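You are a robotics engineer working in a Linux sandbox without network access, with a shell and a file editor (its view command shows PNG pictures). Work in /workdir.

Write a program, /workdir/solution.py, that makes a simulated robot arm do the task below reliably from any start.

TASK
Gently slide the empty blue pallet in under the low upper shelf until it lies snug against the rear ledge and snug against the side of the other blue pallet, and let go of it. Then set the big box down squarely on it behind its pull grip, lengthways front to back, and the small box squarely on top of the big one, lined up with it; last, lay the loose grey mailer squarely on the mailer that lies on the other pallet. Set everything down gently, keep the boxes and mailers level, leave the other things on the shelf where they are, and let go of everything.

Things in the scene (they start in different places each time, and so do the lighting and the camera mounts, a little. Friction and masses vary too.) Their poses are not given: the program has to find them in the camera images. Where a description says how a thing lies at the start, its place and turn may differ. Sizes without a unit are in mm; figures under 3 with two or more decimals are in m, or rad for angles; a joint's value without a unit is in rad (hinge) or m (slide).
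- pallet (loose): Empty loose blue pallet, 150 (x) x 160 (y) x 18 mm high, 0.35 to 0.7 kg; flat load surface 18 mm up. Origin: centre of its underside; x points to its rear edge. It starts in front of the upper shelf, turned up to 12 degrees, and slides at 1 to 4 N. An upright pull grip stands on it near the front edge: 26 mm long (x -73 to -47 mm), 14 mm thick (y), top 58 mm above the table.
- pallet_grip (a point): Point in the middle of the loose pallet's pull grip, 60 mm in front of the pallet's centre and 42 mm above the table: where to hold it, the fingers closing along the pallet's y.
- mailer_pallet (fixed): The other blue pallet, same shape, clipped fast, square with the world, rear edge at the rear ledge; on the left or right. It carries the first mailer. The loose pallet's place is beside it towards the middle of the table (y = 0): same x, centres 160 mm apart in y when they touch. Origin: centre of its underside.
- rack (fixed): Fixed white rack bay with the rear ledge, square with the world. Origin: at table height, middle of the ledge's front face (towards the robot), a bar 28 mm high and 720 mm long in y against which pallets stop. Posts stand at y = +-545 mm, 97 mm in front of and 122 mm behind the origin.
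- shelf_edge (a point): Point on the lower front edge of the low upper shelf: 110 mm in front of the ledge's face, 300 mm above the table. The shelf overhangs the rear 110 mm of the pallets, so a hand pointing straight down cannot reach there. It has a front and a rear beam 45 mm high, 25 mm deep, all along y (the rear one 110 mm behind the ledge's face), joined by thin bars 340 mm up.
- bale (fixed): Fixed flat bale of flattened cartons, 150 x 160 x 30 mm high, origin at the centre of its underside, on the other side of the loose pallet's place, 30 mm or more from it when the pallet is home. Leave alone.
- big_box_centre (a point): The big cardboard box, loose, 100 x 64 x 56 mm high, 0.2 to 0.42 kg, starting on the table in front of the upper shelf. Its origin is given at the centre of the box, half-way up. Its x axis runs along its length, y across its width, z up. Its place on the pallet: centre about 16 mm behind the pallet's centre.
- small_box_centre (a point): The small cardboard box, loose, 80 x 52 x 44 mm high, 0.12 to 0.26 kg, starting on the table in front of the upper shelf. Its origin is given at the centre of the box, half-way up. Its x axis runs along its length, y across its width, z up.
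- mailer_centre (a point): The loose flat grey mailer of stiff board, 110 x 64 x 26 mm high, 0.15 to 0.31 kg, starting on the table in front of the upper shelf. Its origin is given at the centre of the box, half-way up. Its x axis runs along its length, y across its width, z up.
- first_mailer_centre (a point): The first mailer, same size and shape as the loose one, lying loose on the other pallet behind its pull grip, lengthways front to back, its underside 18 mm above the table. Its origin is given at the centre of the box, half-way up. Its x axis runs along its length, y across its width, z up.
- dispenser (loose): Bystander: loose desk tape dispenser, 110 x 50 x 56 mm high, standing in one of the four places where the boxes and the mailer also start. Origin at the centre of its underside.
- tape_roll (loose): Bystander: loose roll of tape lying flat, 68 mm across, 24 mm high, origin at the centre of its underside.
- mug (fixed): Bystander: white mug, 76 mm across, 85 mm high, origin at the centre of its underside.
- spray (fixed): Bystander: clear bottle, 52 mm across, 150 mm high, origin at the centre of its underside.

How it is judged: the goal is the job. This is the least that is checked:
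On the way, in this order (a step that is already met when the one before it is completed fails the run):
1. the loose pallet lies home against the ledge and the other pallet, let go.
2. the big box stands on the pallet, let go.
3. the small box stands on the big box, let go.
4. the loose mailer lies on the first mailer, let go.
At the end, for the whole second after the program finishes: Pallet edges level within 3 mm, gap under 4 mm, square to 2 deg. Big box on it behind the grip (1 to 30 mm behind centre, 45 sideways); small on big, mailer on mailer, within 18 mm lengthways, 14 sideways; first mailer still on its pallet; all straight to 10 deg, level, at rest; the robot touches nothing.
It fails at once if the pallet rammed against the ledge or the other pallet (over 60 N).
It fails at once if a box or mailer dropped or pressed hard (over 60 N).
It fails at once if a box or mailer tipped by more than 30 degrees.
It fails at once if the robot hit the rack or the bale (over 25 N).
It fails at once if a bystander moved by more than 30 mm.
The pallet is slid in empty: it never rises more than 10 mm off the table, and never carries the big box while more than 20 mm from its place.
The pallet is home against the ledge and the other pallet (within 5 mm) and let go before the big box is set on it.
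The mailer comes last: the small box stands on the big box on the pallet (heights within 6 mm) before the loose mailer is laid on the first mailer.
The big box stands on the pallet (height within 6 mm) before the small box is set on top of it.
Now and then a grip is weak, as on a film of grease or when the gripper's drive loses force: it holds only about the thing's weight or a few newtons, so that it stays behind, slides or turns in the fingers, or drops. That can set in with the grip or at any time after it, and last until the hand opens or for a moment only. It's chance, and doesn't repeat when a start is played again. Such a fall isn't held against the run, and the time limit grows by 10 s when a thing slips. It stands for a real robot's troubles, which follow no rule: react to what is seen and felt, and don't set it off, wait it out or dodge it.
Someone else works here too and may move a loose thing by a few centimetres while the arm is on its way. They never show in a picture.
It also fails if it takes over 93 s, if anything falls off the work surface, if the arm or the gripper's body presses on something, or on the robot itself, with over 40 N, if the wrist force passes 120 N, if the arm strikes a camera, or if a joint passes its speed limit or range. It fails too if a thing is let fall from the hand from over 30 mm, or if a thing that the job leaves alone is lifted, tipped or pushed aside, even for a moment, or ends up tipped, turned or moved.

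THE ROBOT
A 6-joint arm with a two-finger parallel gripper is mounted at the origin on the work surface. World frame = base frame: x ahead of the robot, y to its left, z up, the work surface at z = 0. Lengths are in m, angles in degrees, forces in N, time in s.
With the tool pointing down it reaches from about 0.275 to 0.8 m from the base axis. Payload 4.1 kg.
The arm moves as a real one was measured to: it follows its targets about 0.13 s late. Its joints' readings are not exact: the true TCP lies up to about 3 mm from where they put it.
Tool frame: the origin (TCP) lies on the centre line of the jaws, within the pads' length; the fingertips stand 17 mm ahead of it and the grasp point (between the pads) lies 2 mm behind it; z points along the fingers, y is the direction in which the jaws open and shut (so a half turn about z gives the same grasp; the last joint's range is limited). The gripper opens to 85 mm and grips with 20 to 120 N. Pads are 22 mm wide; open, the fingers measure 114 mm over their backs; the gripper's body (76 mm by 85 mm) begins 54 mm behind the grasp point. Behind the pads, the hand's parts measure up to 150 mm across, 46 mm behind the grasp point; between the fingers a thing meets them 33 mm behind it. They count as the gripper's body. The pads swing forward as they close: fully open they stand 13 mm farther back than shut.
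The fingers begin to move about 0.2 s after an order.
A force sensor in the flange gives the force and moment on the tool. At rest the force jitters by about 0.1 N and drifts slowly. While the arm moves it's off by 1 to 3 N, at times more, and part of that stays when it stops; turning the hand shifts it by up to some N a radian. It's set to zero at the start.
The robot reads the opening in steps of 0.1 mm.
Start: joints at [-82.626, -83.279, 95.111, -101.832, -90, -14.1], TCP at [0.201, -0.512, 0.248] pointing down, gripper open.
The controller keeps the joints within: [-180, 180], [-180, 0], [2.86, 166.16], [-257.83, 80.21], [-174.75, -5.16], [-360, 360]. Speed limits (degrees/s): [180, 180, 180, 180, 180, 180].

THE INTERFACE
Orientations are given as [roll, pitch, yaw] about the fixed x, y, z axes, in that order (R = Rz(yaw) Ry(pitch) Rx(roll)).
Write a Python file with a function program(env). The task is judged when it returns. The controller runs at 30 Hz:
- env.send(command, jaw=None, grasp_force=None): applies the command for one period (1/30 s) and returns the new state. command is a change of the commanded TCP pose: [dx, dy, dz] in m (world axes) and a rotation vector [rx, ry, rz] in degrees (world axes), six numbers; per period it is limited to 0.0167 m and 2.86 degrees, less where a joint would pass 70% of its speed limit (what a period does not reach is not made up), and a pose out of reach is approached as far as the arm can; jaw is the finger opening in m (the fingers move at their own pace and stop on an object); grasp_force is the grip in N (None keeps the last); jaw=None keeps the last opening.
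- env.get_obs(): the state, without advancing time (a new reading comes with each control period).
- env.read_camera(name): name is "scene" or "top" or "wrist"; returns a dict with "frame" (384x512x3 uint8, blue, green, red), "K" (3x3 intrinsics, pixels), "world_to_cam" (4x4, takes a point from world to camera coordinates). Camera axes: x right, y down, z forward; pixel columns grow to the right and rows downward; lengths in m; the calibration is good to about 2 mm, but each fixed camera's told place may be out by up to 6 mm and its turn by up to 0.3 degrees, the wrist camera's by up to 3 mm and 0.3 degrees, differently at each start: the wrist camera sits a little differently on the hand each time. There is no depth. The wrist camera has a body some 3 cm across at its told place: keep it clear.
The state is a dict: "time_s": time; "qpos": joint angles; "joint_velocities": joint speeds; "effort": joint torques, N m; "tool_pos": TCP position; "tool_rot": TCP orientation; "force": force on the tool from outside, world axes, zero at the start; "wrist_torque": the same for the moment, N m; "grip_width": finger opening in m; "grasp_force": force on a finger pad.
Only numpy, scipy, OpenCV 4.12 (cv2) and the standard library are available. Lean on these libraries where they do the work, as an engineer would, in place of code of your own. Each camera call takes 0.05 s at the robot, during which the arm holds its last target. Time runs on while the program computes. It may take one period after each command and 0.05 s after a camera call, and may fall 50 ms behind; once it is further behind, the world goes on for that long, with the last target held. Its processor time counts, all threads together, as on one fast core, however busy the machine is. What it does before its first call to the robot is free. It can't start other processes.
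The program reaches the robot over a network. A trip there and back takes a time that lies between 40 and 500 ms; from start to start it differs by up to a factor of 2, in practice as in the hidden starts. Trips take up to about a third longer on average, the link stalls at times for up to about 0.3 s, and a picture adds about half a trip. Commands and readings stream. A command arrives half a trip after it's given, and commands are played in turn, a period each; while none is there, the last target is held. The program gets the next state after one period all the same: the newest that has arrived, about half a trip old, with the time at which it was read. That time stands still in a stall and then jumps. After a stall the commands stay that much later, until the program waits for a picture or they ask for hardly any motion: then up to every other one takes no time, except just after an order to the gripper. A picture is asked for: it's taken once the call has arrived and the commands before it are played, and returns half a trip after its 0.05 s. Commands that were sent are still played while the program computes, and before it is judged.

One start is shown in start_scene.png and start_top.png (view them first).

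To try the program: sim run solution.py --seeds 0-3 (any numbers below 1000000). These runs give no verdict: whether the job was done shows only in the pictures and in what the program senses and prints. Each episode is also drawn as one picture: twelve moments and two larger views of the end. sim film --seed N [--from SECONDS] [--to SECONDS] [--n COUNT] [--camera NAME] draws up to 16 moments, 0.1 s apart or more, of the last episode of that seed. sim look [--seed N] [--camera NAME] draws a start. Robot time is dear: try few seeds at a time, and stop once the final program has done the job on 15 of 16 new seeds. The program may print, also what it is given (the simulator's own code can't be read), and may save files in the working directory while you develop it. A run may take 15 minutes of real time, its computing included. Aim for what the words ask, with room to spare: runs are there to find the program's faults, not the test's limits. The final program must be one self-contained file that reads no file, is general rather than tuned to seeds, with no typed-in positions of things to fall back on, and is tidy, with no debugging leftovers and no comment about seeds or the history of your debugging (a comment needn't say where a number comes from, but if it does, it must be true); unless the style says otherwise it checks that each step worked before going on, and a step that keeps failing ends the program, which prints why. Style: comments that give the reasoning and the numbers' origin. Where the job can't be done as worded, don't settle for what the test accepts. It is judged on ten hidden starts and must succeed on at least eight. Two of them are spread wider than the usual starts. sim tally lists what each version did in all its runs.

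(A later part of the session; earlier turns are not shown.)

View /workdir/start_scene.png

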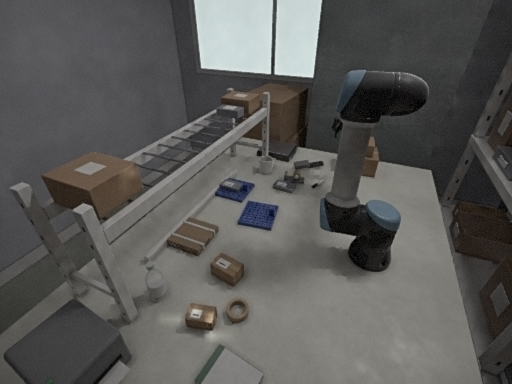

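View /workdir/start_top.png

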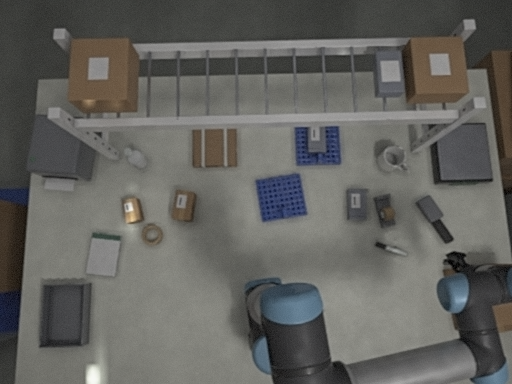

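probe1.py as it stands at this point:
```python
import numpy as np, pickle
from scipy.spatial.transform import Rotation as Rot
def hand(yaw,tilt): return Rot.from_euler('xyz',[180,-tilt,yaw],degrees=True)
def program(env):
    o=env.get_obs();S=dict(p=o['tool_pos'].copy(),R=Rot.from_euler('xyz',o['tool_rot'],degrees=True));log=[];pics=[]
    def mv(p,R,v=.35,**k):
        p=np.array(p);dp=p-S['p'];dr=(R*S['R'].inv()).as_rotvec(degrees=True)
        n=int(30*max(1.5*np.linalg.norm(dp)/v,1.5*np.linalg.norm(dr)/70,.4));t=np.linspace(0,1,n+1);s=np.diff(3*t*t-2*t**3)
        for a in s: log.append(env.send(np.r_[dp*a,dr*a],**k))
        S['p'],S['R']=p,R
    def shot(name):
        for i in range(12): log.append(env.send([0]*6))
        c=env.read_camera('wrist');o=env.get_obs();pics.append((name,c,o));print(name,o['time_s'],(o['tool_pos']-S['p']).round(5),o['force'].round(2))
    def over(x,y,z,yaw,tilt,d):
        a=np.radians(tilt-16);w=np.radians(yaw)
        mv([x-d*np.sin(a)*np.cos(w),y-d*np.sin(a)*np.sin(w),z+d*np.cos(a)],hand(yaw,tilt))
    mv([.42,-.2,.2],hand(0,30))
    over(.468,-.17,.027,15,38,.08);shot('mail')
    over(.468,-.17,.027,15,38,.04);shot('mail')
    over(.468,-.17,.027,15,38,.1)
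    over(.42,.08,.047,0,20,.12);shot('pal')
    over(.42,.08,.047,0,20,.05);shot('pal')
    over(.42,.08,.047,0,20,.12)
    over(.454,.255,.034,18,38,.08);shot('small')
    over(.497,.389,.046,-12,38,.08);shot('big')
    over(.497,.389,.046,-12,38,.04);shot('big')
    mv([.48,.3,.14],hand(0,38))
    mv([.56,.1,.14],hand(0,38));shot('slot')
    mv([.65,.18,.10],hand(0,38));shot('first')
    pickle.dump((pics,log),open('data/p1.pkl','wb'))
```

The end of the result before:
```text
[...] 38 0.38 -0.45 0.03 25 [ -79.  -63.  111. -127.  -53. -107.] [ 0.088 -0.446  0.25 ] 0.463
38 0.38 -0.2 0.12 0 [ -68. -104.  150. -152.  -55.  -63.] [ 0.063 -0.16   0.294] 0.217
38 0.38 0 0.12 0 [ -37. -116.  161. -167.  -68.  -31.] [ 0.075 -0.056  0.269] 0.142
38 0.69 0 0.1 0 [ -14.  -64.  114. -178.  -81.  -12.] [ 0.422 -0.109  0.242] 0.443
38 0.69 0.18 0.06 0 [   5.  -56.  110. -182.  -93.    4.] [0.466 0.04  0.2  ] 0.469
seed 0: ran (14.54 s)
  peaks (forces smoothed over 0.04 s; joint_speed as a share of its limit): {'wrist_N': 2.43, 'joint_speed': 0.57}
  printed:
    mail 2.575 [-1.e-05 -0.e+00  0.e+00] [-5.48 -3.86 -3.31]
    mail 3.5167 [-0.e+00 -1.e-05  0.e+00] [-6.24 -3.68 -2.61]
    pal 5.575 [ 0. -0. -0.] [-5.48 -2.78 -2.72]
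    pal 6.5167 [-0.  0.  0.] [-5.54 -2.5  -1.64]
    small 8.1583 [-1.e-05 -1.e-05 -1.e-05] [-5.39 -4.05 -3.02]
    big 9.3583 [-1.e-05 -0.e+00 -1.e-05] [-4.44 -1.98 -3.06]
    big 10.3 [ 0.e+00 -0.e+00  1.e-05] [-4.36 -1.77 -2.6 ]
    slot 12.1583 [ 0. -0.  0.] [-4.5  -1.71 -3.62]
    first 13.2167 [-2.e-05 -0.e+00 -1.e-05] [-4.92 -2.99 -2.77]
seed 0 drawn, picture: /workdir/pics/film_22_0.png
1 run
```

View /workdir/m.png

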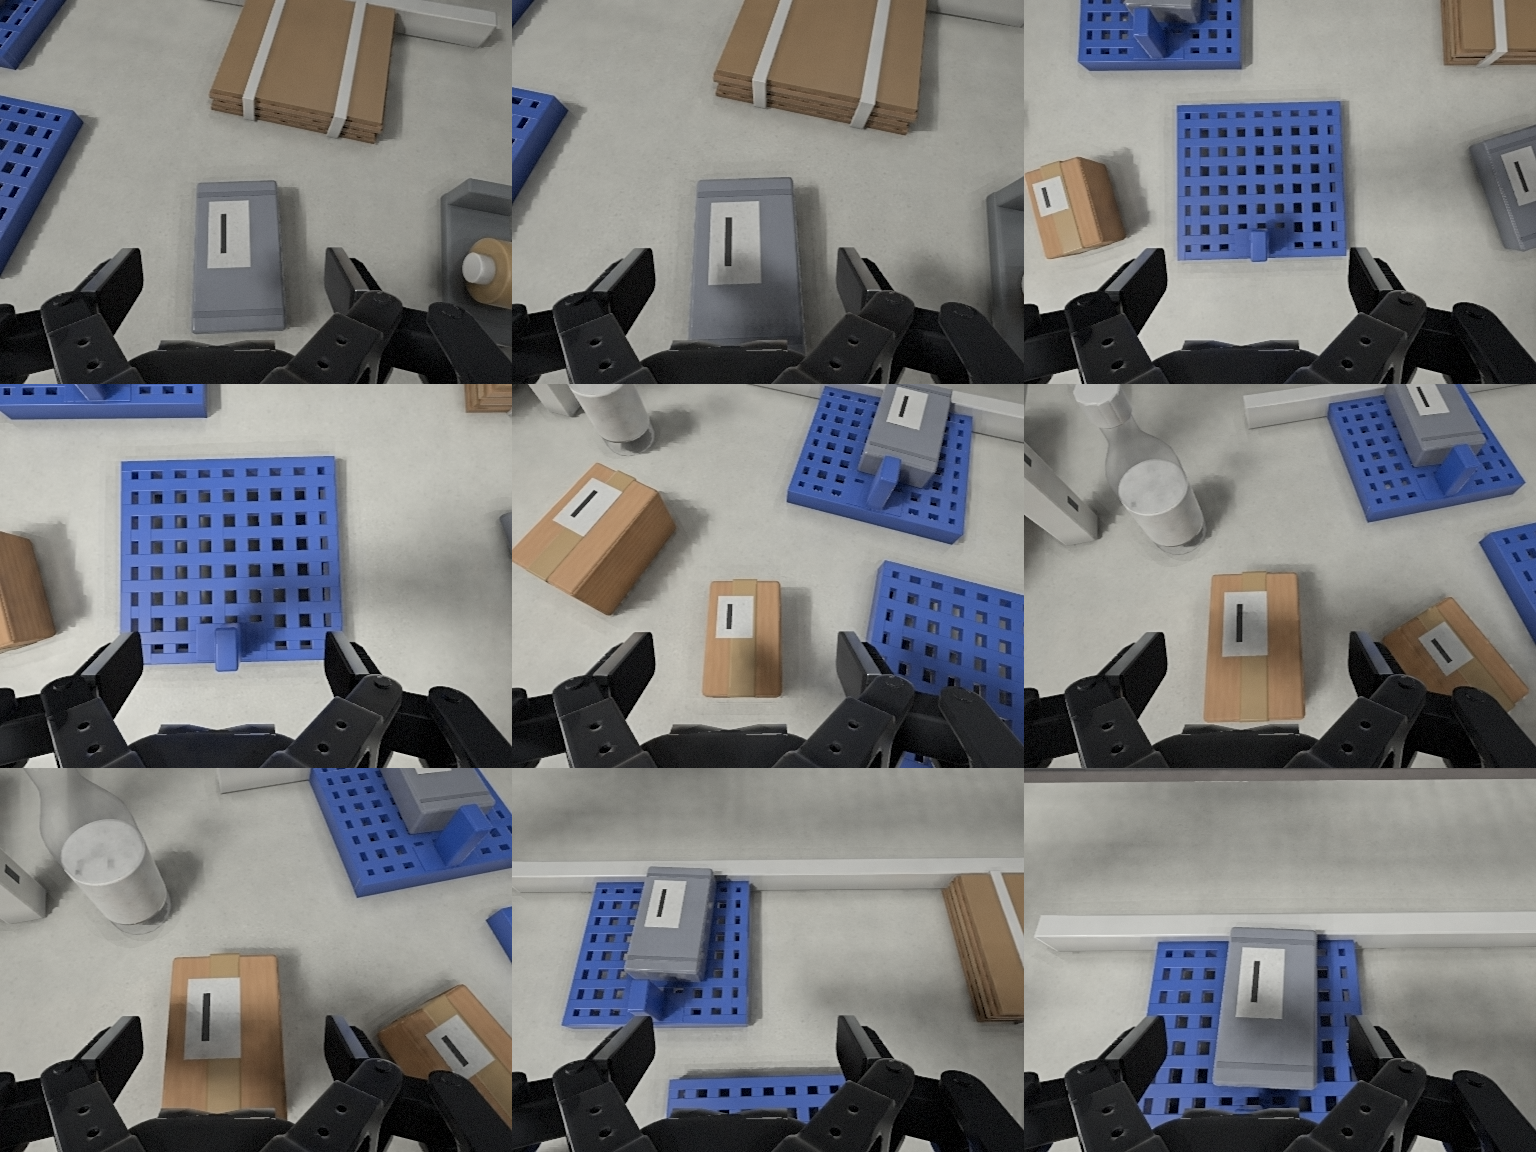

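```bash
cd /workdir; cat > vis.py <<'E'
import itertools
from dataclasses import dataclass, replace

import cv2
import numpy as np
from scipy.optimize import least_squares
from scipy.spatial.transform import Rotation as Rot

cv2.setNumThreads(1)

@dataclass(frozen=True)
class Kind:
    name: str
    size: tuple
    rounding: float
    colour: tuple = None
    label: tuple = None
    barcode: tuple = None

BLUE, BROWN, BRIGHT = (1, 0, -1), (-1, 0, 1), (0.5, 0.4, 0.1)
PALLET = Kind("pallet", (0.150, 0.160, 0.018), 0.001, BLUE)
BIG = Kind("big box", (0.100, 0.064, 0.056), 0.002, BROWN)
SMALL = Kind("small box", (0.080, 0.052, 0.044), 0.002, BROWN)
MAILER = Kind("mailer", (0.110, 0.064, 0.026), 0.002)

@dataclass
class Pose:
    p: np.ndarray
    R: Rot
    @staticmethod
    def level(x, y, z, yaw=0.0):
        return Pose(np.array([x, y, z], float), Rot.from_euler("z", yaw, degrees=True))
    def __mul__(self, other):
        return Pose(self.apply(other.p), self.R * other.R)
    def inv(self):
        return Pose(-self.R.inv().apply(self.p), self.R.inv())
    def apply(self, points):
        return self.R.apply(points) + self.p
    @property
    def yaw(self):
        return self.R.as_euler("xyz", degrees=True)[2]

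def corners(kind):
    l, w, h = kind.size
    return np.array(list(itertools.product((-l / 2, l / 2), (-w / 2, w / 2), (-h, 0))))

class Picture:
    def __init__(self, shot, wrist):
        self.image = shot["frame"].astype(np.float32)
        self.P = shot["K"] @ shot["world_to_cam"][:3]
        self.eye = np.linalg.inv(shot["world_to_cam"])[:3, 3]
        self.clear = np.ones(self.image.shape[:2], np.uint8)
        if wrist:
            dark = (cv2.blur(shot["frame"], (3, 3)).max(axis=2) < 48).astype(np.uint8)
            dark = cv2.morphologyEx(dark, cv2.MORPH_OPEN, np.ones((5, 5)))
            _, parts = cv2.connectedComponents(dark)
            hand = np.isin(parts, parts[-40:][parts[-40:] > 0]).astype(np.uint8)
            self.clear -= cv2.dilate(hand, cv2.getStructuringElement(cv2.MORPH_ELLIPSE, (21, 21)))
    def project(self, points):
        u = points @ self.P[:, :3].T + self.P[:, 3]
        return u[..., :2] / np.maximum(u[..., 2:], 1e-3)
    def sample(self, source, pixels, how=cv2.INTER_LINEAR):
        return cv2.remap(source, pixels.astype(np.float32), None, how)

def model_edges(kind, pose, eye):
    """points, outward steps, colour filters"""
    half = np.array(kind.size) / 2
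    centre = np.array([0, 0, -half[2]])
    eye = pose.inv().apply(eye)
    points, across, filters = [], [], []
    def add(a, b, normal, colour, spacing):
        n = max(2, int(np.linalg.norm(b - a) / spacing))
        points.append(np.linspace(a, b, n)); across.append(np.tile(normal, (n, 1))); filters.append(np.tile(colour, (n, 1)))
    axes = np.eye(3)
    for i, j in ((0, 1), (0, 2), (1, 2)):
        k = 3 - i - j
        for si, sj in itertools.product((-1, 1), repeat=2):
            inner = half - kind.rounding
            mid = centre + si * inner[i] * axes[i] + sj * inner[j] * axes[j]
            ray = eye - mid
            if (si * ray[i] > 0) == (sj * ray[j] > 0):
                continue
            normal = np.cross(axes[k], ray)
            normal *= np.sign(si * normal[i] + sj * normal[j]) / np.linalg.norm(normal)
            mid = mid + kind.rounding * normal
            reach = (half[k] - 0.005) * axes[k]
            add(mid - reach, mid + reach, normal, kind.colour or (0, 0, 0), 0.004)
    for patch, sign in ((kind.label, 1), (kind.barcode, -1)):
        if patch:
            x0, x1, y0, y1 = patch
            c = np.array([[x0, y0, 0], [x1, y0, 0], [x1, y1, 0], [x0, y1, 0]])
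            for a, b in zip(c, np.roll(c, -1, axis=0)):
                add(a + 0.1 * (b - a), b + 0.1 * (a - b), np.cross(b - a, axes[2]) / np.linalg.norm(b - a), sign * np.array(BRIGHT), 0.0025)
    return np.vstack(points), np.vstack(across), np.vstack(filters)

def find_edges(pic, kind, pose, reach):
    points, across, filters = model_edges(kind, pose, pic.eye)
    u = pic.project(pose.apply(points))
    ...
E
cat > cal.py <<'E'
import pickle,cv2,numpy as np
p,l=pickle.load(open('data/p1.pkl','rb'))
out=[]
for i,(x,y,z,yaw) in {0:(.468,-.17,.026,15),5:(.497,.389,.056,-12),4:(.454,.255,.044,18),8:(.69,.18,.044,0)}.items():
    c=p[i][1];r=.00025;a=.07-np.arange(560)*r;b=.05-np.arange(400)*r
    A,B=np.meshgrid(a,b,indexing='ij');w=np.radians(yaw)
    P=np.stack([x+A*np.cos(w)-B*np.sin(w),y+A*np.sin(w)+B*np.cos(w),A*0+z,A*0+1],-1)
    u=P@(c['K']@c['world_to_cam'][:3]).T;u=(u[...,:2]/u[...,2:]).astype('f4')
    out.append(cv2.remap(c['frame'],u,None,cv2.INTER_CUBIC))
cv2.imwrite('m.png',np.hstack(out))
E
python3 cal.py
```

View /workdir/m.png

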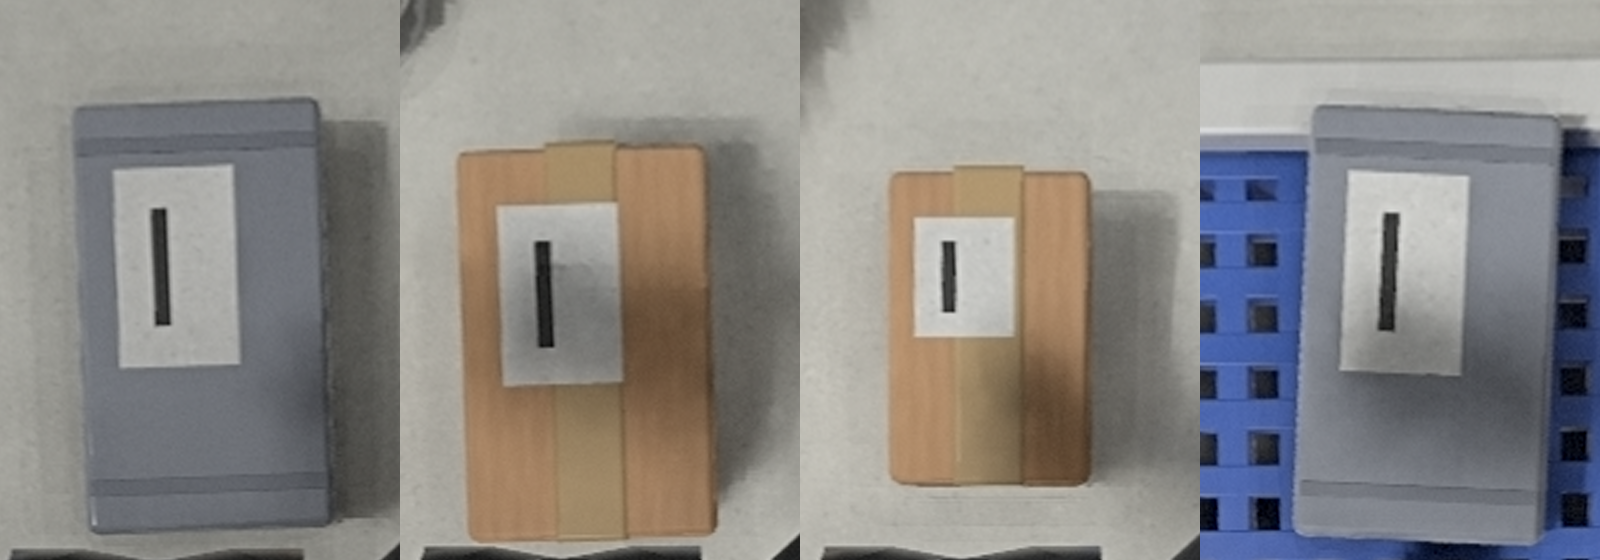

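```bash
cd /workdir; cat > solution.py <<'E'
"""Slide the pallet home under the shelf, stack the two boxes on it, then lay the mailer.

The top camera finds everything roughly; the wrist camera measures each thing just before
it is gripped. The thing in the hand and its destination are both measured by the wrist
camera, so that camera's mounting error cancels. The last millimetres are done by touch.

Units are m, degrees, N and s. A thing's pose is that of the centre of its top face.
"""
import itertools
from dataclasses import dataclass

import cv2
import numpy as np
from scipy.optimize import least_squares
from scipy.spatial.transform import Rotation as Rot

cv2.setNumThreads(1)  # all threads count against the clock, so more of them gain nothing

# ---------------------------------------------------------------------------- things

# Weights on (blue, green, red) that are higher inside a patch than outside it. The two
# differences are near zero on the grey table, lit or shaded, so shadows make no edges.
BLUE, BROWN, BRIGHT = (1, 0, -1), (-1, 0, 1), (0.5, 0.4, 0.1)
ANY_COLOUR = (0, 0, 0)  # the grey mailer is seen against both lighter and darker ground


@dataclass(frozen=True)
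class Kind:
    name: str
    size: tuple          # from the task
    colour: tuple
    inset: float = 0.0   # how far the visible body lies inside that size
    label: tuple = None  # length and width of the white label


# Insets, labels and barcodes were measured in rectified wrist pictures.
PALLET = Kind("pallet", (0.150, 0.160, 0.018), BLUE)
BIG = Kind("big box", (0.100, 0.064, 0.056), BROWN, 0.0012, (0.045, 0.030))
SMALL = Kind("small box", (0.080, 0.052, 0.044), BROWN, 0.0010, (0.030, 0.025))
MAILER = Kind("mailer", (0.110, 0.064, 0.026), ANY_COLOUR, 0.0016, (0.050, 0.030))
LABEL_CENTRE, BARCODE_CENTRE = (0.012, 0.006), (0.012, 0.010)
BARCODE_SHARE, BARCODE_WIDTH = 0.6, 0.004  # its length is a share of the label's

DECK = PALLET.size[2]
GRIP_TOP, GRIP_THICKNESS = 0.058, 0.014
X, Y, Z = np.eye(3)


class Failure(Exception):
    """The job cannot go on."""


class Retry(Exception):
    """This attempt at a step went wrong; the step can be tried again."""


@dataclass
class Pose:
    p: np.ndarray
    R: Rot

    @staticmethod
    def of(x=0.0, y=0.0, z=0.0, roll=0.0, pitch=0.0, yaw=0.0):
        return Pose(np.array([x, y, z], float),
                    Rot.from_euler("xyz", [roll, pitch, yaw], degrees=True))

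    def __mul__(self, other):
        return Pose(self.apply(other.p), self.R * other.R)

    def __add__(self, shift):
        return Pose(self.p + shift, self.R)

    def inv(self):
        return Pose(-self.R.inv().apply(self.p), self.R.inv())

    def apply(self, points):
        return self.R.apply(points) + self.p

    def vector(self):
        return np.r_[self.p, self.R.as_euler("xyz", degrees=True)]

    def levelled(self):
        return Pose.of(*self.p, yaw=self.yaw)

    def difference(self, other):
        """Distance and angle between two poses."""
        return (np.linalg.norm(self.p - other.p),
                np.degrees((self.R * other.R.inv()).magnitude()))

    @property
    def yaw(self):
        return self.vector()[5]

    @property
    def lean(self):
        return np.degrees(np.arccos(min(1.0, self.R.apply(Z)[2])))


def corners(kind, pose):
    length, width, height = kind.size
    return pose.apply(list(itertools.product(
        (-length / 2, length / 2), (-width / 2, width / 2), (-height, 0))))


def markings(kind):
    """Centre and size of the label and of the barcode on it."""
    return ((LABEL_CENTRE, kind.label),
            (BARCODE_CENTRE, (BARCODE_SHARE * kind.label[0], BARCODE_WIDTH)))


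# ---------------------------------------------------------------------------- vision

class Picture:
    """A calibrated picture, with a mask of the pixels that nothing known hides."""

    def __init__(self, shot, from_wrist=False):
        self.image = shot["frame"].astype(np.float32)
        self.projection = shot["K"] @ shot["world_to_cam"][:3]
        self.eye = np.linalg.inv(shot["world_to_cam"])[:3, 3]
        self.clear = np.ones(self.image.shape[:2], np.uint8)
        if from_wrist:
            # The gripper is the black that reaches in from the foot of the picture. The
            # opening parts it from the barcode; the dilation covers its lit rims.
            black = (cv2.blur(shot["frame"], (3, 3)).max(axis=2) < 45).astype(np.uint8)
            _, parts = cv2.connectedComponents(
                cv2.morphologyEx(black, cv2.MORPH_OPEN, np.ones((5, 5))))
            foot = np.unique(parts[-40:])
            self.clear -= cv2.dilate(np.isin(parts, foot[foot > 0]).astype(np.uint8),
                                     np.ones((15, 15)))

    def project(self, points):
        u = points @ self.projection[:, :3].T + self.projection[:, 3]
        return (u[..., :2] / np.maximum(u[..., 2:], 1e-3)).astype(np.float32)

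    def hide(self, kind, pose):
        """Mask out a thing that stands in front of what is to be measured."""
        hull = cv2.convexHull(self.project(corners(kind, pose)).astype(np.int32))
        cv2.fillConvexPoly(self.clear, hull, 0)
        cv2.polylines(self.clear, [hull], True, 0, 7)


def template(kind, yaw, cell):
    """Weights on the four feature maps of `search` for a top face turned by `yaw`."""
    half = int((np.hypot(*kind.size[:2]) / 2 + 0.012) / cell)
    gx, gy = np.mgrid[-half:half + 1, -half:half + 1] * cell
    c, s = np.cos(np.radians(yaw)), np.sin(np.radians(yaw))
    x, y = c * gx + s * gy, c * gy - s * gx

    def patch(centre, size, grow=0.0):
        outside = np.maximum(abs(x - centre[0]) - size[0] / 2, abs(y - centre[1]) - size[1] / 2)
        return np.clip(0.5 + (grow - outside) / cell, 0, 1)

    def mean(region):
        return region / region.sum()

    face = patch((0, 0), kind.size, -kind.inset)
    around = mean(patch((0, 0), kind.size, 0.010) - face)
    bright, brown, blue, dark = weights = np.zeros((4,) + x.shape, np.float32)
    if kind is PALLET:
        # The shelf's beam can hide the rear edge, so the front half counts double.
        rim = (face - patch((0, 0), kind.size, -0.012)) * (1 + (x < 0))
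        blue += mean(rim) - mean(around * (1 + (x < 0)))
    else:
        label, barcode = (patch(*marking) for marking in markings(kind))
        body, paper = mean(face - label), mean(label - barcode)
        border = mean((patch(*markings(kind)[0], 0.007) - label) * face)
        bright += 0.5 * paper - 0.3 * border - 0.2 * mean(barcode)
        if kind is MAILER:
            dark += 0.4 * (body - around)
            brown -= body
            blue -= body
        else:
            brown += 0.6 * body - 0.3 * around - 0.3 * paper
    return np.dstack(weights)


def search(pic, kind, guess, span, turn, cell=0.002):
    """Best match within +-span (x, y) and +-turn of a guess, at the guess's height.

    The picture is rectified onto the plane of the top face, where a thing has its true
    size whatever the camera, and matched against a template at each turn.
    """
    yaws = guess.yaw + np.arange(-turn, turn + 1, 5)
    templates = [template(kind, yaw, cell) for yaw in yaws]
    reach = (np.broadcast_to(span, 2) / cell).astype(int)
    nx, ny = reach + len(templates[0]) // 2
    gx, gy = np.mgrid[-nx:nx + 1, -ny:ny + 1] * cell
    pixels = pic.project(np.dstack([gx, gy, 0 * gx]) + guess.p)
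    seen = cv2.remap(pic.clear, pixels, None, cv2.INTER_NEAREST).astype(np.float32)
    b, g, r = cv2.split(cv2.remap(pic.image, pixels, None, cv2.INTER_LINEAR) + 4)
    shade = np.log(b + g)

    def above_surroundings(radius):
        blurred = [cv2.blur(m, (int(2 * radius / cell) | 1,) * 2) for m in (shade * seen, seen)]
        return shade - blurred[0] / (blurred[1] + 1e-3)

    # Ratios, clipped, so that neither the lighting nor one strong edge decides the match.
    warmth = (r - b) / (r + b)
    blue = np.clip((-warmth - 0.18) / 0.12, 0, 1)
    blue = cv2.morphologyEx(blue, cv2.MORPH_CLOSE, np.ones((5, 5)))  # fills the deck's holes
    features = np.dstack([np.clip(above_surroundings(0.016) / 0.2, -1, 1),
                          np.clip((warmth - 0.07) / 0.10, 0, 1), blue,
                          np.clip(-above_surroundings(0.07) / 0.15, -1, 1)]) * seen[..., None]
    scores = np.array([cv2.matchTemplate(features, t, cv2.TM_CCORR) for t in templates])
    k, i, j = np.unravel_index(scores.argmax(), scores.shape)
    return Pose.of(*(guess.p + cell * np.r_[(i, j) - reach, 0]), yaw=yaws[k]), scores.max()


def model_edges(kind, eye):
    """Points on the outline seen from `eye` and on the markings, in the thing's frame,
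    each with the direction across its edge (outwards) and the edge's colour weights."""
    rows = []

    def add(middle, reach, across, colour):
        count = max(2, int(np.linalg.norm(reach) / 0.0016))
        rows.extend((middle + t * reach, across, colour) for t in np.linspace(-1, 1, count))

    axes, half = np.eye(3), np.array(kind.size) / 2
    rounding = 2 * kind.inset
    core = half - rounding - kind.inset * (X + Y)
    for (i, j, k), si, sj in itertools.product(((0, 1, 2), (0, 2, 1), (1, 2, 0)), (-1, 1), (-1, 1)):
        middle = si * core[i] * axes[i] + sj * core[j] * axes[j] - half[2] * Z
        ray = eye - middle
        if (si * ray[i] > 0) != (sj * ray[j] > 0):  # one face seen, one not: on the outline
            across = np.cross(axes[k], ray)
            across *= np.sign(si * across[i] + sj * across[j]) / np.linalg.norm(across)
            add(middle + rounding * across, (half[k] - 0.006) * axes[k], across, kind.colour)
    if kind.label:
        for (centre, size), sign in zip(markings(kind), (1, -1)):
            for i, side in itertools.product((0, 1), (-1, 1)):
                add(np.r_[centre, 0] + side * size[i] / 2 * axes[i],
                    0.42 * size[1 - i] * axes[1 - i], side * axes[i], sign * np.array(BRIGHT))
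    return (np.array(column, float) for column in zip(*rows))


def find_edges(pic, kind, pose, reach):
    """For each visible model point: the point, the edge found within `reach` pixels of
    it, the edge's normal in the picture, and whether there was a clear edge at all."""
    points, across, colours = model_edges(kind, pose.inv().apply(pic.eye))
    pixels = pic.project(pose.apply(points))
    along = pic.project(pose.apply(points + 0.001 * EDGE_ALONG(across))) - pixels
    normals = pic.project(pose.apply(points + 0.001 * across)) - pixels
E
python3 - <<'E'
import re
s=open('/workdir/solution.py').read()
s=s[:s.index('def model_edges')]
s+='''def model_edges(kind, eye):
    """Points on the outline seen from `eye` and on the markings, in the thing's frame, each
    with the directions along and across (outwards) its edge and the edge's colour weights."""
    rows = []

    def add(middle, along, reach, across, colour):
        rows.extend((middle + t * along, along, across, colour)
                    for t in np.linspace(-reach, reach, max(2, int(reach / 0.0016))))

    axes, half = np.eye(3), np.array(kind.size) / 2
    rounding = 2 * kind.inset
    core = half - rounding - kind.inset * (X + Y)
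    for (i, j, k), si, sj in itertools.product(((0, 1, 2), (0, 2, 1), (1, 2, 0)), (-1, 1), (-1, 1)):
        middle = si * core[i] * axes[i] + sj * core[j] * axes[j] - half[2] * Z
        ray = eye - middle
        if (si * ray[i] > 0) != (sj * ray[j] > 0):  # one face seen, one not: on the outline
            across = np.cross(axes[k], ray)
            across *= np.sign(si * across[i] + sj * across[j]) / np.linalg.norm(across)
            add(middle + rounding * across, axes[k], half[k] - 0.006, across, kind.colour)
    if kind.label:
        for (centre, size), sign in zip(markings(kind), (1, -1)):
            for i, side in itertools.product((0, 1), (-1, 1)):
                add(np.r_[centre, 0] + side * size[i] / 2 * axes[i], axes[1 - i],
                    0.42 * size[1 - i], side * axes[i], sign * np.array(BRIGHT))
    return (np.array(column, float) for column in zip(*rows))


def find_edges(pic, kind, pose, reach):
    """Look for an edge within `reach` pixels of each visible model point. Returns the points
    that have one, the edges' pixels and normals, and the number of points looked at."""
    points, along, across, colours = model_edges(kind, pose.inv().apply(pic.eye))
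    pixels = pic.project(pose.apply(points))
    tangents, outwards = (pic.project(pose.apply(points + 0.002 * d)) - pixels
                          for d in (along, across))
    tangents /= np.linalg.norm(tangents, axis=1, keepdims=True)
    normals = tangents[:, ::-1] * np.float32([1, -1])
    normals *= np.sign((normals * outwards).sum(axis=1, keepdims=True))

    steps = np.arange(-reach - 2, reach + 3, dtype=np.float32)
    lines = pixels[:, None] + steps[:, None] * normals[:, None]
    visible = cv2.remap(pic.clear, lines, None, cv2.INTER_NEAREST).all(axis=1)
    profile = sum(cv2.remap(pic.image, lines + k * tangents[:, None], None, cv2.INTER_LINEAR)
                  for k in (-1, 0, 1)) / 3
    fall = profile[:, :-2] - profile[:, 2:]
    strength = np.where(colours.any(axis=1, keepdims=True),
                        (fall * colours[:, None]).sum(axis=2), abs(fall).mean(axis=2))
    # The strongest edge, near ones preferred, placed between pixels by a parabola.
    nearness = np.exp(-0.5 * (steps[2:-2] / reach) ** 2)
    best = (strength[:, 1:-1] * nearness).argmax(axis=1) + 1
    left, peak, right = (strength[np.arange(len(best)), best + k] for k in (-1, 0, 1))
    offset = steps[best + 1] + np.clip(
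        0.5 * (right - left) / np.maximum(2 * peak - left - right, 1e-3), -1, 1)
    good = visible & (peak > 8)  # grey levels: above the pictures' noise
    return points[good], (pixels + offset[:, None] * normals)[good], normals[good], visible.sum()


def fit(pic, kind, start, loose=False):
    """Fit the model's edges to the picture. Returns the pose and the share of the visible
    edge points that agree with it. Unless `loose`, the thing is taken to lie level."""
    # How far the fit may stray from the start before it costs as much as one pixel of error.
    # The height is never fixed: camera and joint errors put it out by some millimetres.
    play = np.array([0.05, 0.05, 0.01, 4, 4, 30] if loose else [0.05, 0.05, 0.002, 1e-3, 1e-3, 30])
    origin = start.vector()
    change = np.zeros(6)
    for reach in (8, 5, 3, 2):
        points, edges, normals, looked = find_edges(
            pic, kind, Pose.of(*origin + change * play), reach)
        if len(points) < 25:
            return start, 0.0

        def misses(c):
            return ((pic.project(Pose.of(*origin + c * play).apply(points)) - edges) * normals).sum(1)

        change = least_squares(lambda c: np.r_[misses(c), 0.5 * c], change, loss="cauchy",
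                               f_scale=reach / 4, x_scale="jac", ftol=1e-3, max_nfev=8).x
    return Pose.of(*origin + change * play), (abs(misses(change)) < 1.0).sum() / max(looked, 50)


def locate(pic, kind, guess, span=0.06, turn=25, loose=False):
    """Search around a guess, then fit. Returns the pose and its share of agreeing edges."""
    return fit(pic, kind, search(pic, kind, guess, span, turn)[0], loose)


def survey(pic):
    """Rough poses of the two pallets and of the three loose things, from the top camera."""
    def best(kind, x_range, turn):
        middle = Pose.of(np.mean(x_range), 0, kind.size[2])
        pose, score = search(pic, kind, middle, (np.ptp(x_range) / 2, 0.545), turn, cell=0.003)
        print(kind.name, round(score,2), end=' ')
        pic.hide(kind, pose)
        return pose

    # Everything is sought between the posts and within the arm's reach, 0.275 to 0.8 m.
    loose, fixed = sorted((best(PALLET, (0.275, 0.8), 25) for _ in range(2)), key=lambda q: q.p[0])
    found = {kind: best(kind, (0.275, fixed.p[0]), 50) for kind in (BIG, SMALL, MAILER)}
    return fixed, {PALLET: loose, **found}
'''
s=s.replace("1e-3)).astype(np.float32)\n","1e-3))\n").replace("return (u[..., :2] / np.maximum(u[..., 2:], 1e-3))","return u[..., :2] / np.maximum(u[..., 2:], 1e-3)")
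s=s.replace('''    def hide(''','''    def read(self, pixels):
        """Colours at these pixels, and whether each is in clear view."""
        pixels = pixels.astype(np.float32)
        return (cv2.remap(self.image, pixels, None, cv2.INTER_LINEAR),
                cv2.remap(self.clear, pixels, None, cv2.INTER_NEAREST))

    def hide(''')
s=s.replace('''    pixels = pic.project(np.dstack([gx, gy, 0 * gx]) + guess.p)
    seen = cv2.remap(pic.clear, pixels, None, cv2.INTER_NEAREST).astype(np.float32)
    b, g, r = cv2.split(cv2.remap(pic.image, pixels, None, cv2.INTER_LINEAR) + 4)
''','''    plane, seen = pic.read(pic.project(np.dstack([gx, gy, 0 * gx]) + guess.p))
    b, g, r = cv2.split(plane + 4)  # the 4 keeps ratios quiet in black
    seen = seen.astype(np.float32)
''')
s=s.replace('''    steps = np.arange(-reach - 2, reach + 3, dtype=np.float32)''','''    steps = np.arange(-reach - 2, reach + 3)''').replace("np.float32([1, -1])","[1, -1]")
s=s.replace('''    visible = cv2.remap(pic.clear, lines, None, cv2.INTER_NEAREST).all(axis=1)
    profile = sum(cv2.remap(pic.image, lines + k * tangents[:, None], None, cv2.INTER_LINEAR)
                  for k in (-1, 0, 1)) / 3
''','''    visible = pic.read(lines)[1].all(axis=1)
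    profile = sum(pic.read(lines + k * tangents[:, None])[0] for k in (-1, 0, 1)) / 3
''')
open('/workdir/solution.py','w').write(s)
E
cat > tv.py <<'E'
import pickle,glob,time,cv2,numpy as np
from solution import *
def draw(im,pic,kind,pose,col=(0,255,0),s=1):
    pts=next(model_edges(kind,pose.inv().apply(pic.eye)))
    for u in pic.project(pose.apply(pts)): cv2.circle(im,tuple(((u+.5)*s).astype(int)),0 if s==1 else 1,col,-1)
if __name__=='__main__':
    I=[]
    for f in sorted(glob.glob('data/p0*')):
        c=pickle.load(open(f,'rb'))['top'];pic=Picture(c);t=time.process_time()
        fx,th=survey(pic);print(round(time.process_time()-t,2),fx.vector().round(3))
        im=c['frame'].copy();draw(im,pic,PALLET,fx,(0,0,255))
        for (k,p),col in zip(th.items(),[(0,255,255),(0,255,0),(255,255,0),(255,0,255)]):draw(im,pic,k,p,col)
        I.append(im[110:270,70:460])
    cv2.imwrite('m0.png',np.vstack([np.hstack(I[4*i:4*i+4]) for i in range(5)]))
    p,l=pickle.load(open('data/p1.pkl','rb'));I=[]
    G=dict(mail=(MAILER,.468,-.17,.026,15),pal=(PALLET,.478,.08,.018,0),small=(SMALL,.454,.255,.044,18),big=(BIG,.497,.389,.056,-12),slot=(PALLET,.67,.18,.018,0),first=(MAILER,.69,.18,.044,0))
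    for n,c,o in p:
        k,x,y,z,w=G[n];pic=Picture(c,True);im=c['frame'].copy();im[pic.clear==0,2]=120
        for loose in (False,True):
            t=time.process_time();q,s=locate(pic,k,Pose.of(x+.02,y-.02,z,yaw=w+7),loose=loose)
            print(n,(q.vector()*[1e3,1e3,1e3,1,1,1]).round(1),round(s,2),round(time.process_time()-t,3))
        draw(im,pic,k,q);I.append(im)
    cv2.imwrite('m.png',np.vstack([np.hstack(I[i:i+3]) for i in (0,3,6)]))
E
python3 tv.py
```

View /workdir/m0.png

View /workdir/m.png

```text
pallet 0.56 pallet 0.53 big box 0.93 small box 0.88 mailer 0.82 5.04 [ 0.667 -0.189  0.018  0.     0.     0.   ]
pallet 0.67 pallet 0.51 big box 0.97 small box 0.75 mailer 0.6 4.54 [ 0.667 -0.186  0.018  0.     0.     0.   ]
pallet 0.39 pallet 0.3 big box 0.91 small box 0.83 mailer 0.66 4.06 [0.673 0.192 0.018 0.    0.    0.   ]
pallet 0.67 pallet 0.63 big box 1.01 small box 0.93 mailer 0.74 3.63 [0.673 0.186 0.018 0.    0.    0.   ]
pallet 0.68 pallet 0.65 big box 0.94 small box 0.87 mailer 0.83 4.27 [ 0.667 -0.192  0.018  0.     0.     0.   ]
pallet 0.66 pallet 0.52 big box 0.96 small box 0.85 mailer 0.74 4.07 [0.673 0.186 0.018 0.    0.    0.   ]
pallet 0.59 pallet 0.44 big box 1.07 small box 0.85 mailer 0.75 4.2 [0.664 0.183 0.018 0.    0.    0.   ]
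pallet 0.76 pallet 0.64 big box 1.01 small box 0.89 mailer 0.68 3.89 [ 0.664 -0.183  0.018  0.     0.     0.   ]
pallet 0.52 pallet 0.48 big box 0.98 small box 0.9 mailer 0.71 4.4 [ 0.667 -0.192  0.018  0.     0.     0.   ]
pallet 0.5 pallet 0.34 big box 1.03 small box 0.85 mailer 0.69 4.37 [0.667 0.18  0.018 0.    0.    0.   ]
pallet 0.5 pallet 0.43 big box 0.9 small box 0.74 mailer 0.77 4.73 [ 0.679 -0.192  0.018  0.     0.     0.   ]
pallet 0.42 pallet 0.36 big box 0.86 small box 0.81 mailer 0.75 4.34 [0.67  0.192 0.018 0.    0.    0.   ]
pallet 0.55 pallet 0.53 big box 0.99 small box 0.9 mailer 0.72 4.62 [ 0.679 -0.183  0.018  0.     0.     0.   ]
pallet 0.45 pallet 0.34 big box 0.93 small box 0.77 mailer 0.75 4.45 [0.667 0.189 0.018 0.    0.    0.   ]
pallet 0.65 pallet 0.64 big box 0.97 small box 0.93 mailer 0.79 4.93 [ 0.661 -0.177  0.018  0.     0.     0.   ]
pallet 0.55 pallet 0.49 big box 0.94 small box 0.86 mailer 0.69 4.82 [ 0.67  -0.186  0.018  0.     0.     0.   ]
pallet 0.27 pallet 0.18 big box 0.94 small box 0.8 mailer 0.78 4.53 [ 0.67  -0.186  0.018  0.     0.     0.   ]
pallet 0.68 pallet 0.57 big box 0.95 small box 0.88 mailer 0.79 4.97 [0.655 0.18  0.018 0.    0.    0.   ]
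pallet 0.67 pallet 0.56 big box 0.92 small box 0.81 mailer 0.72 4.65 [0.664 0.18  0.018 0.    0.    0.   ]
pallet 0.62 pallet 0.3 big box 0.95 small box 0.87 mailer 0.72 4.83 [ 0.673 -0.186  0.018  0.     0.     0.   ]
mail [ 459.3 -172.7   29.4    0.    -0.    16.8] 0.85 0.21
mail [ 459.2 -173.1   27.2    6.7   -0.9   16.9] 0.88 0.204
mail [ 460.1 -172.5   27.7    0.    -0.    17.1] 0.84 0.202
mail [ 460.2 -172.6   26.     5.    -0.6   17. ] 0.88 0.201
pal [468.1  85.4  16.9   0.   -0.    1.6] 0.97 0.277
pal [ 4.681e+02  8.530e+01  1.680e+01  0.000e+00 -1.000e-01  1.600e+00] 0.97 0.303
pal [467.9  85.4  17.2  -0.   -0.    1.6] 0.93 0.343
pal [ 4.679e+02  8.540e+01  1.720e+01 -0.000e+00 -1.000e-01  1.600e+00] 0.94 0.343
small [442.2 254.1  45.6   0.    0.   18. ] 0.96 0.203
small [4.422e+02 2.540e+02 4.570e+01 4.000e-01 1.000e-01 1.800e+01] 0.96 0.199
big [481.8 395.6  59.4   0.    0.  -10.1] 0.95 0.245
big [ 4.820e+02  3.955e+02  5.980e+01  3.000e-01  1.700e+00 -1.000e+01] 0.95 0.241
big [481.9 395.3  58.8   0.    0.  -10.1] 0.87 0.255
big [ 4.824e+02  3.952e+02  5.900e+01  1.000e-01  1.700e+00 -9.900e+00] 0.96 0.243
slot [6.641e+02 1.871e+02 1.380e+01 0.000e+00 0.000e+00 6.000e-01] 0.71 0.33
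slot [664.4 187.   12.7   0.9   0.7   0.8] 0.84 0.304
first [678.1 173.   49.5  -0.    0.   -2.6] 0.69 0.251
first [ 6.783e+02  1.728e+02  5.000e+01 -3.000e-01  1.000e+00 -2.400e+00] 0.73 0.257
```

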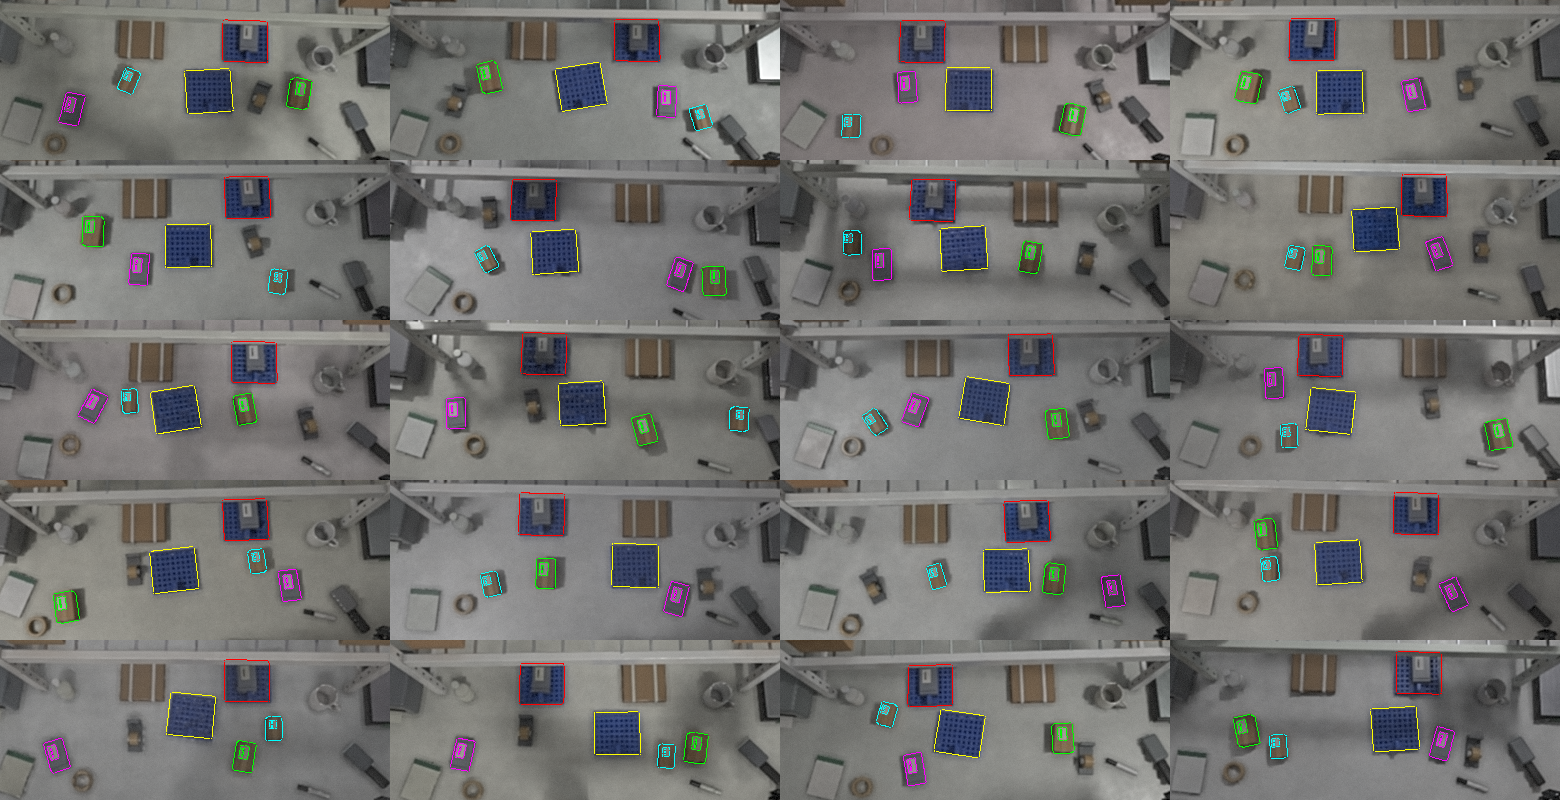

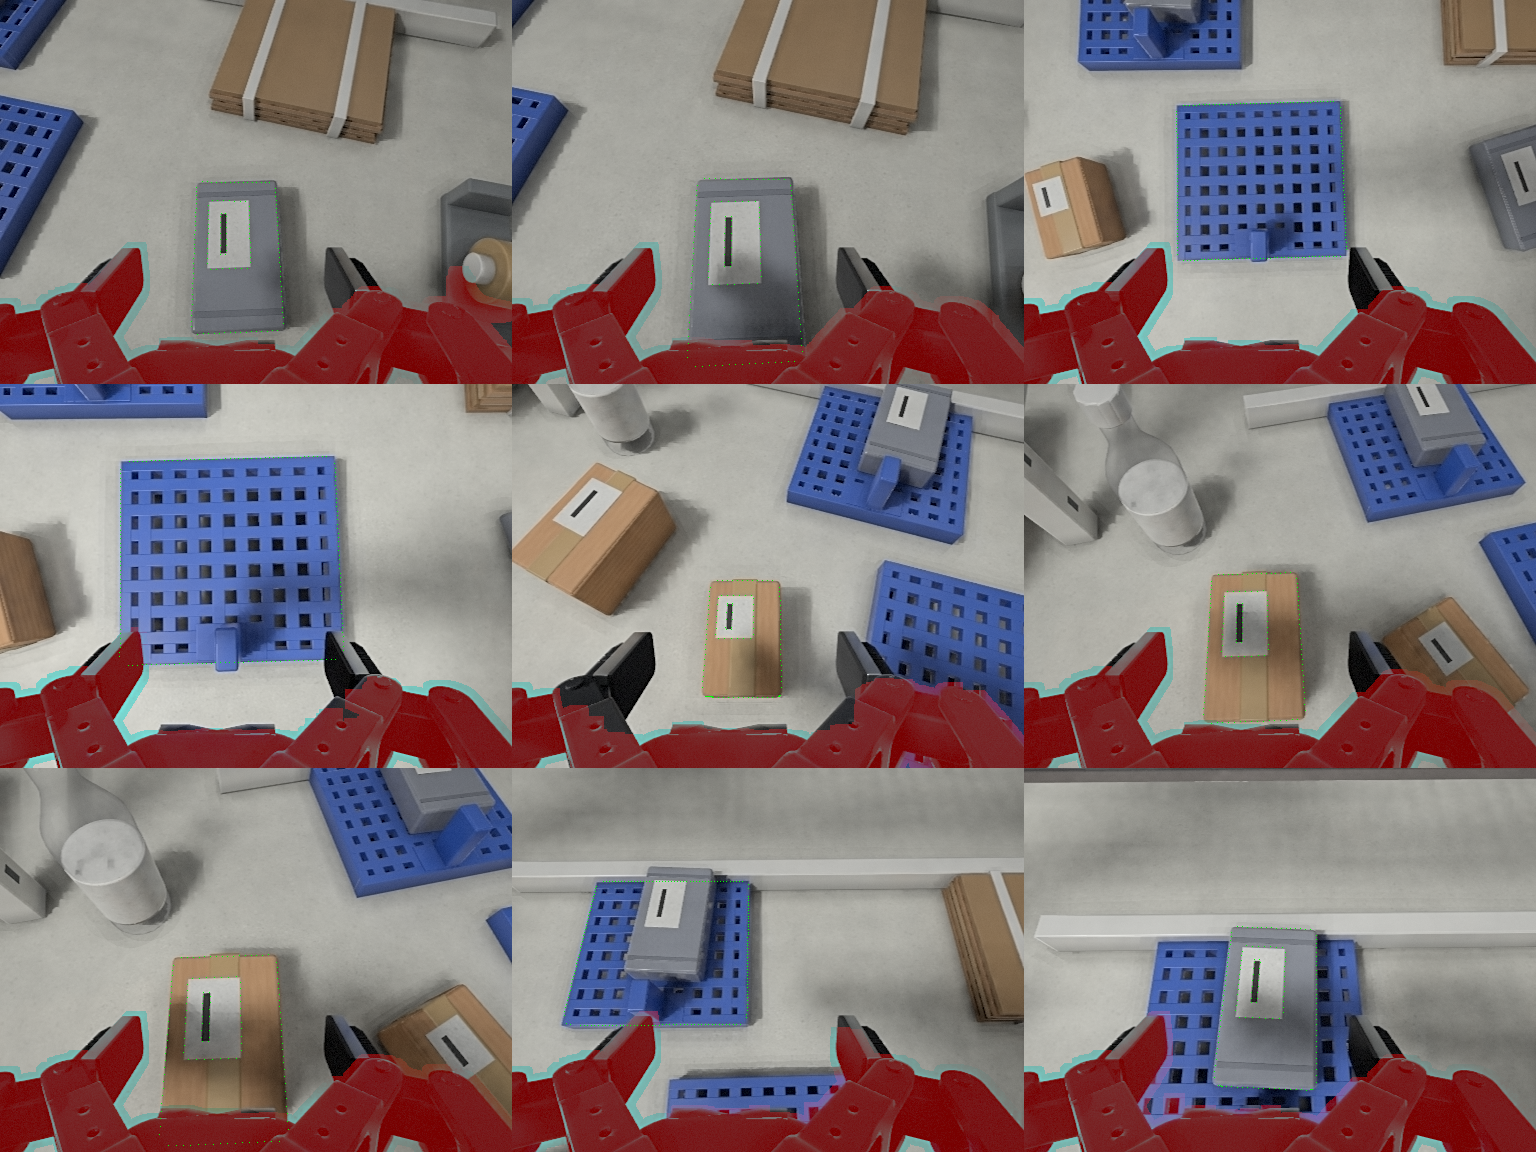

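```bash
cd /workdir; cat > prof.py <<'E'
import cProfile,pickle,pstats
from solution import *
import solution as S
p,l=pickle.load(open('data/p1.pkl','rb'))
def f():
  for i in range(10): locate(Picture(p[5][1],True),BIG,Pose.of(.49,.39,.056,yaw=-5))
cProfile.run('f()','pr');pstats.Stats('pr').sort_stats('cumtime').print_stats(16)
G=dict(mail=(MAILER,.468,-.17,.026,15),pal=(PALLET,.478,.08,.018,0),small=(SMALL,.454,.255,.044,18),big=(BIG,.497,.389,.056,-12),slot=(PALLET,.67,.18,.018,0),first=(MAILER,.69,.18,.044,0))
for n,c,o in p:
    k,x,y,z,w=G[n];pic=Picture(c,True);q,s=locate(pic,k,Pose.of(x,y,z,yaw=w));q.p=pic.eye+(q.p-pic.eye)*(z-pic.eye[2])/(q.p[2]-pic.eye[2])
    pts,e,nr,_=find_edges(pic,k,q,4)
    # back-project edges at model height
    out={}
    for P,u in zip(pts,e):
        r=np.linalg.solve(pic.projection[:,:3],[*u,1]);W=pic.eye+r*(q.apply(P)[2]-pic.eye[2])/r[2];L=q.inv().apply(W)
        for ax in (0,1):
            key=(ax,round(P[ax]*1e3,1),round(P[2]*1e3))
            out.setdefault(key,[]).append(L[ax]*1e3)
    print(n,' '.join(f"{'xy'[a]}{b}@{c}:{np.median(v):.1f}" for (a,b,c),v in sorted(out.items()) if len(v)>5))
E
python3 prof.py | cut -c1-260
```

```text
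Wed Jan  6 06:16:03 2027    pr

         175186 function calls (174970 primitive calls) in 2.875 seconds

   Ordered by: cumulative time
   List reduced from 331 to 16 due to restriction <16>

   ncalls  tottime  percall  cumtime  percall filename:lineno(function)
        1    0.000    0.000    2.875    2.875 {built-in method builtins.exec}
        1    0.000    0.000    2.875    2.875 <string>:1(<module>)
        1    0.004    0.004    2.875    2.875 /workdir/prof.py:5(f)
       10    0.001    0.000    2.732    0.273 /workdir/solution.py:292(locate)
       10    0.011    0.001    2.200    0.220 /workdir/solution.py:183(search)
      110    2.057    0.019    2.057    0.019 {matchTemplate}
       10    0.002    0.000    0.530    0.053 /workdir/solution.py:270(fit)
     1120    0.006    0.000    0.176    0.000 /workdir/solution.py:287(<lambda>)


mail x-53.4@-3:-54.3 x-13.0@0:-12.9 x37.0@0:37.0 x53.1@-2:54.1 y-30.4@-3:-30.1 y-9.0@0:-9.2 y8.0@0:7.7 y12.0@0:11.7 y21.0@0:20.8 y30.3@-3:31.0
mail x-13.0@0:-13.1 x37.0@0:36.6 x53.1@-2:53.8 y-30.4@-3:-30.2 y-9.0@0:-9.2 y8.0@0:7.7 y12.0@0:11.6 y21.0@0:20.8 y30.3@-3:30.9
pal x-75.0@0:-74.8 x75.0@0:74.7 y-80.0@0:-79.7 y80.0@0:79.7
pal x-75.0@0:-74.8 x75.0@0:74.8 y-80.0@0:-79.7 y80.0@0:79.7
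small x-39.0@-42:-39.4 x-3.0@0:-2.9 x27.0@0:26.9 x38.9@-1:39.0 y-25.0@-2:-25.4 y-6.5@0:-6.6 y18.5@0:18.6 y25.0@-2:25.3
big x-48.8@-2:-49.5 x-10.5@0:-10.2 x34.5@0:34.7 x48.6@-1:49.2 y-30.8@-2:-31.4 y-9.0@0:-8.9 y8.0@0:8.1 y12.0@0:12.0 y21.0@0:21.1 y30.7@-2:31.4
big x-10.5@0:-10.0 x34.5@0:34.9 x48.6@-1:49.3 y-30.8@-2:-31.4 y-9.0@0:-8.8 y8.0@0:8.1 y12.0@0:12.2 y21.0@0:21.2 y30.7@-2:31.3
slot x-75.0@-18:-73.6 x75.0@0:72.0 y-80.0@-18:-78.8 y80.0@0:78.8
first x-53.4@-23:-54.8 x-13.0@0:-13.1 x37.0@0:36.9 x53.0@-2:54.3 y-30.4@-3:-31.8 y-9.0@0:-8.7 y8.0@0:8.3 y12.0@0:12.3 y21.0@0:21.5 y30.3@-3:32.2
```

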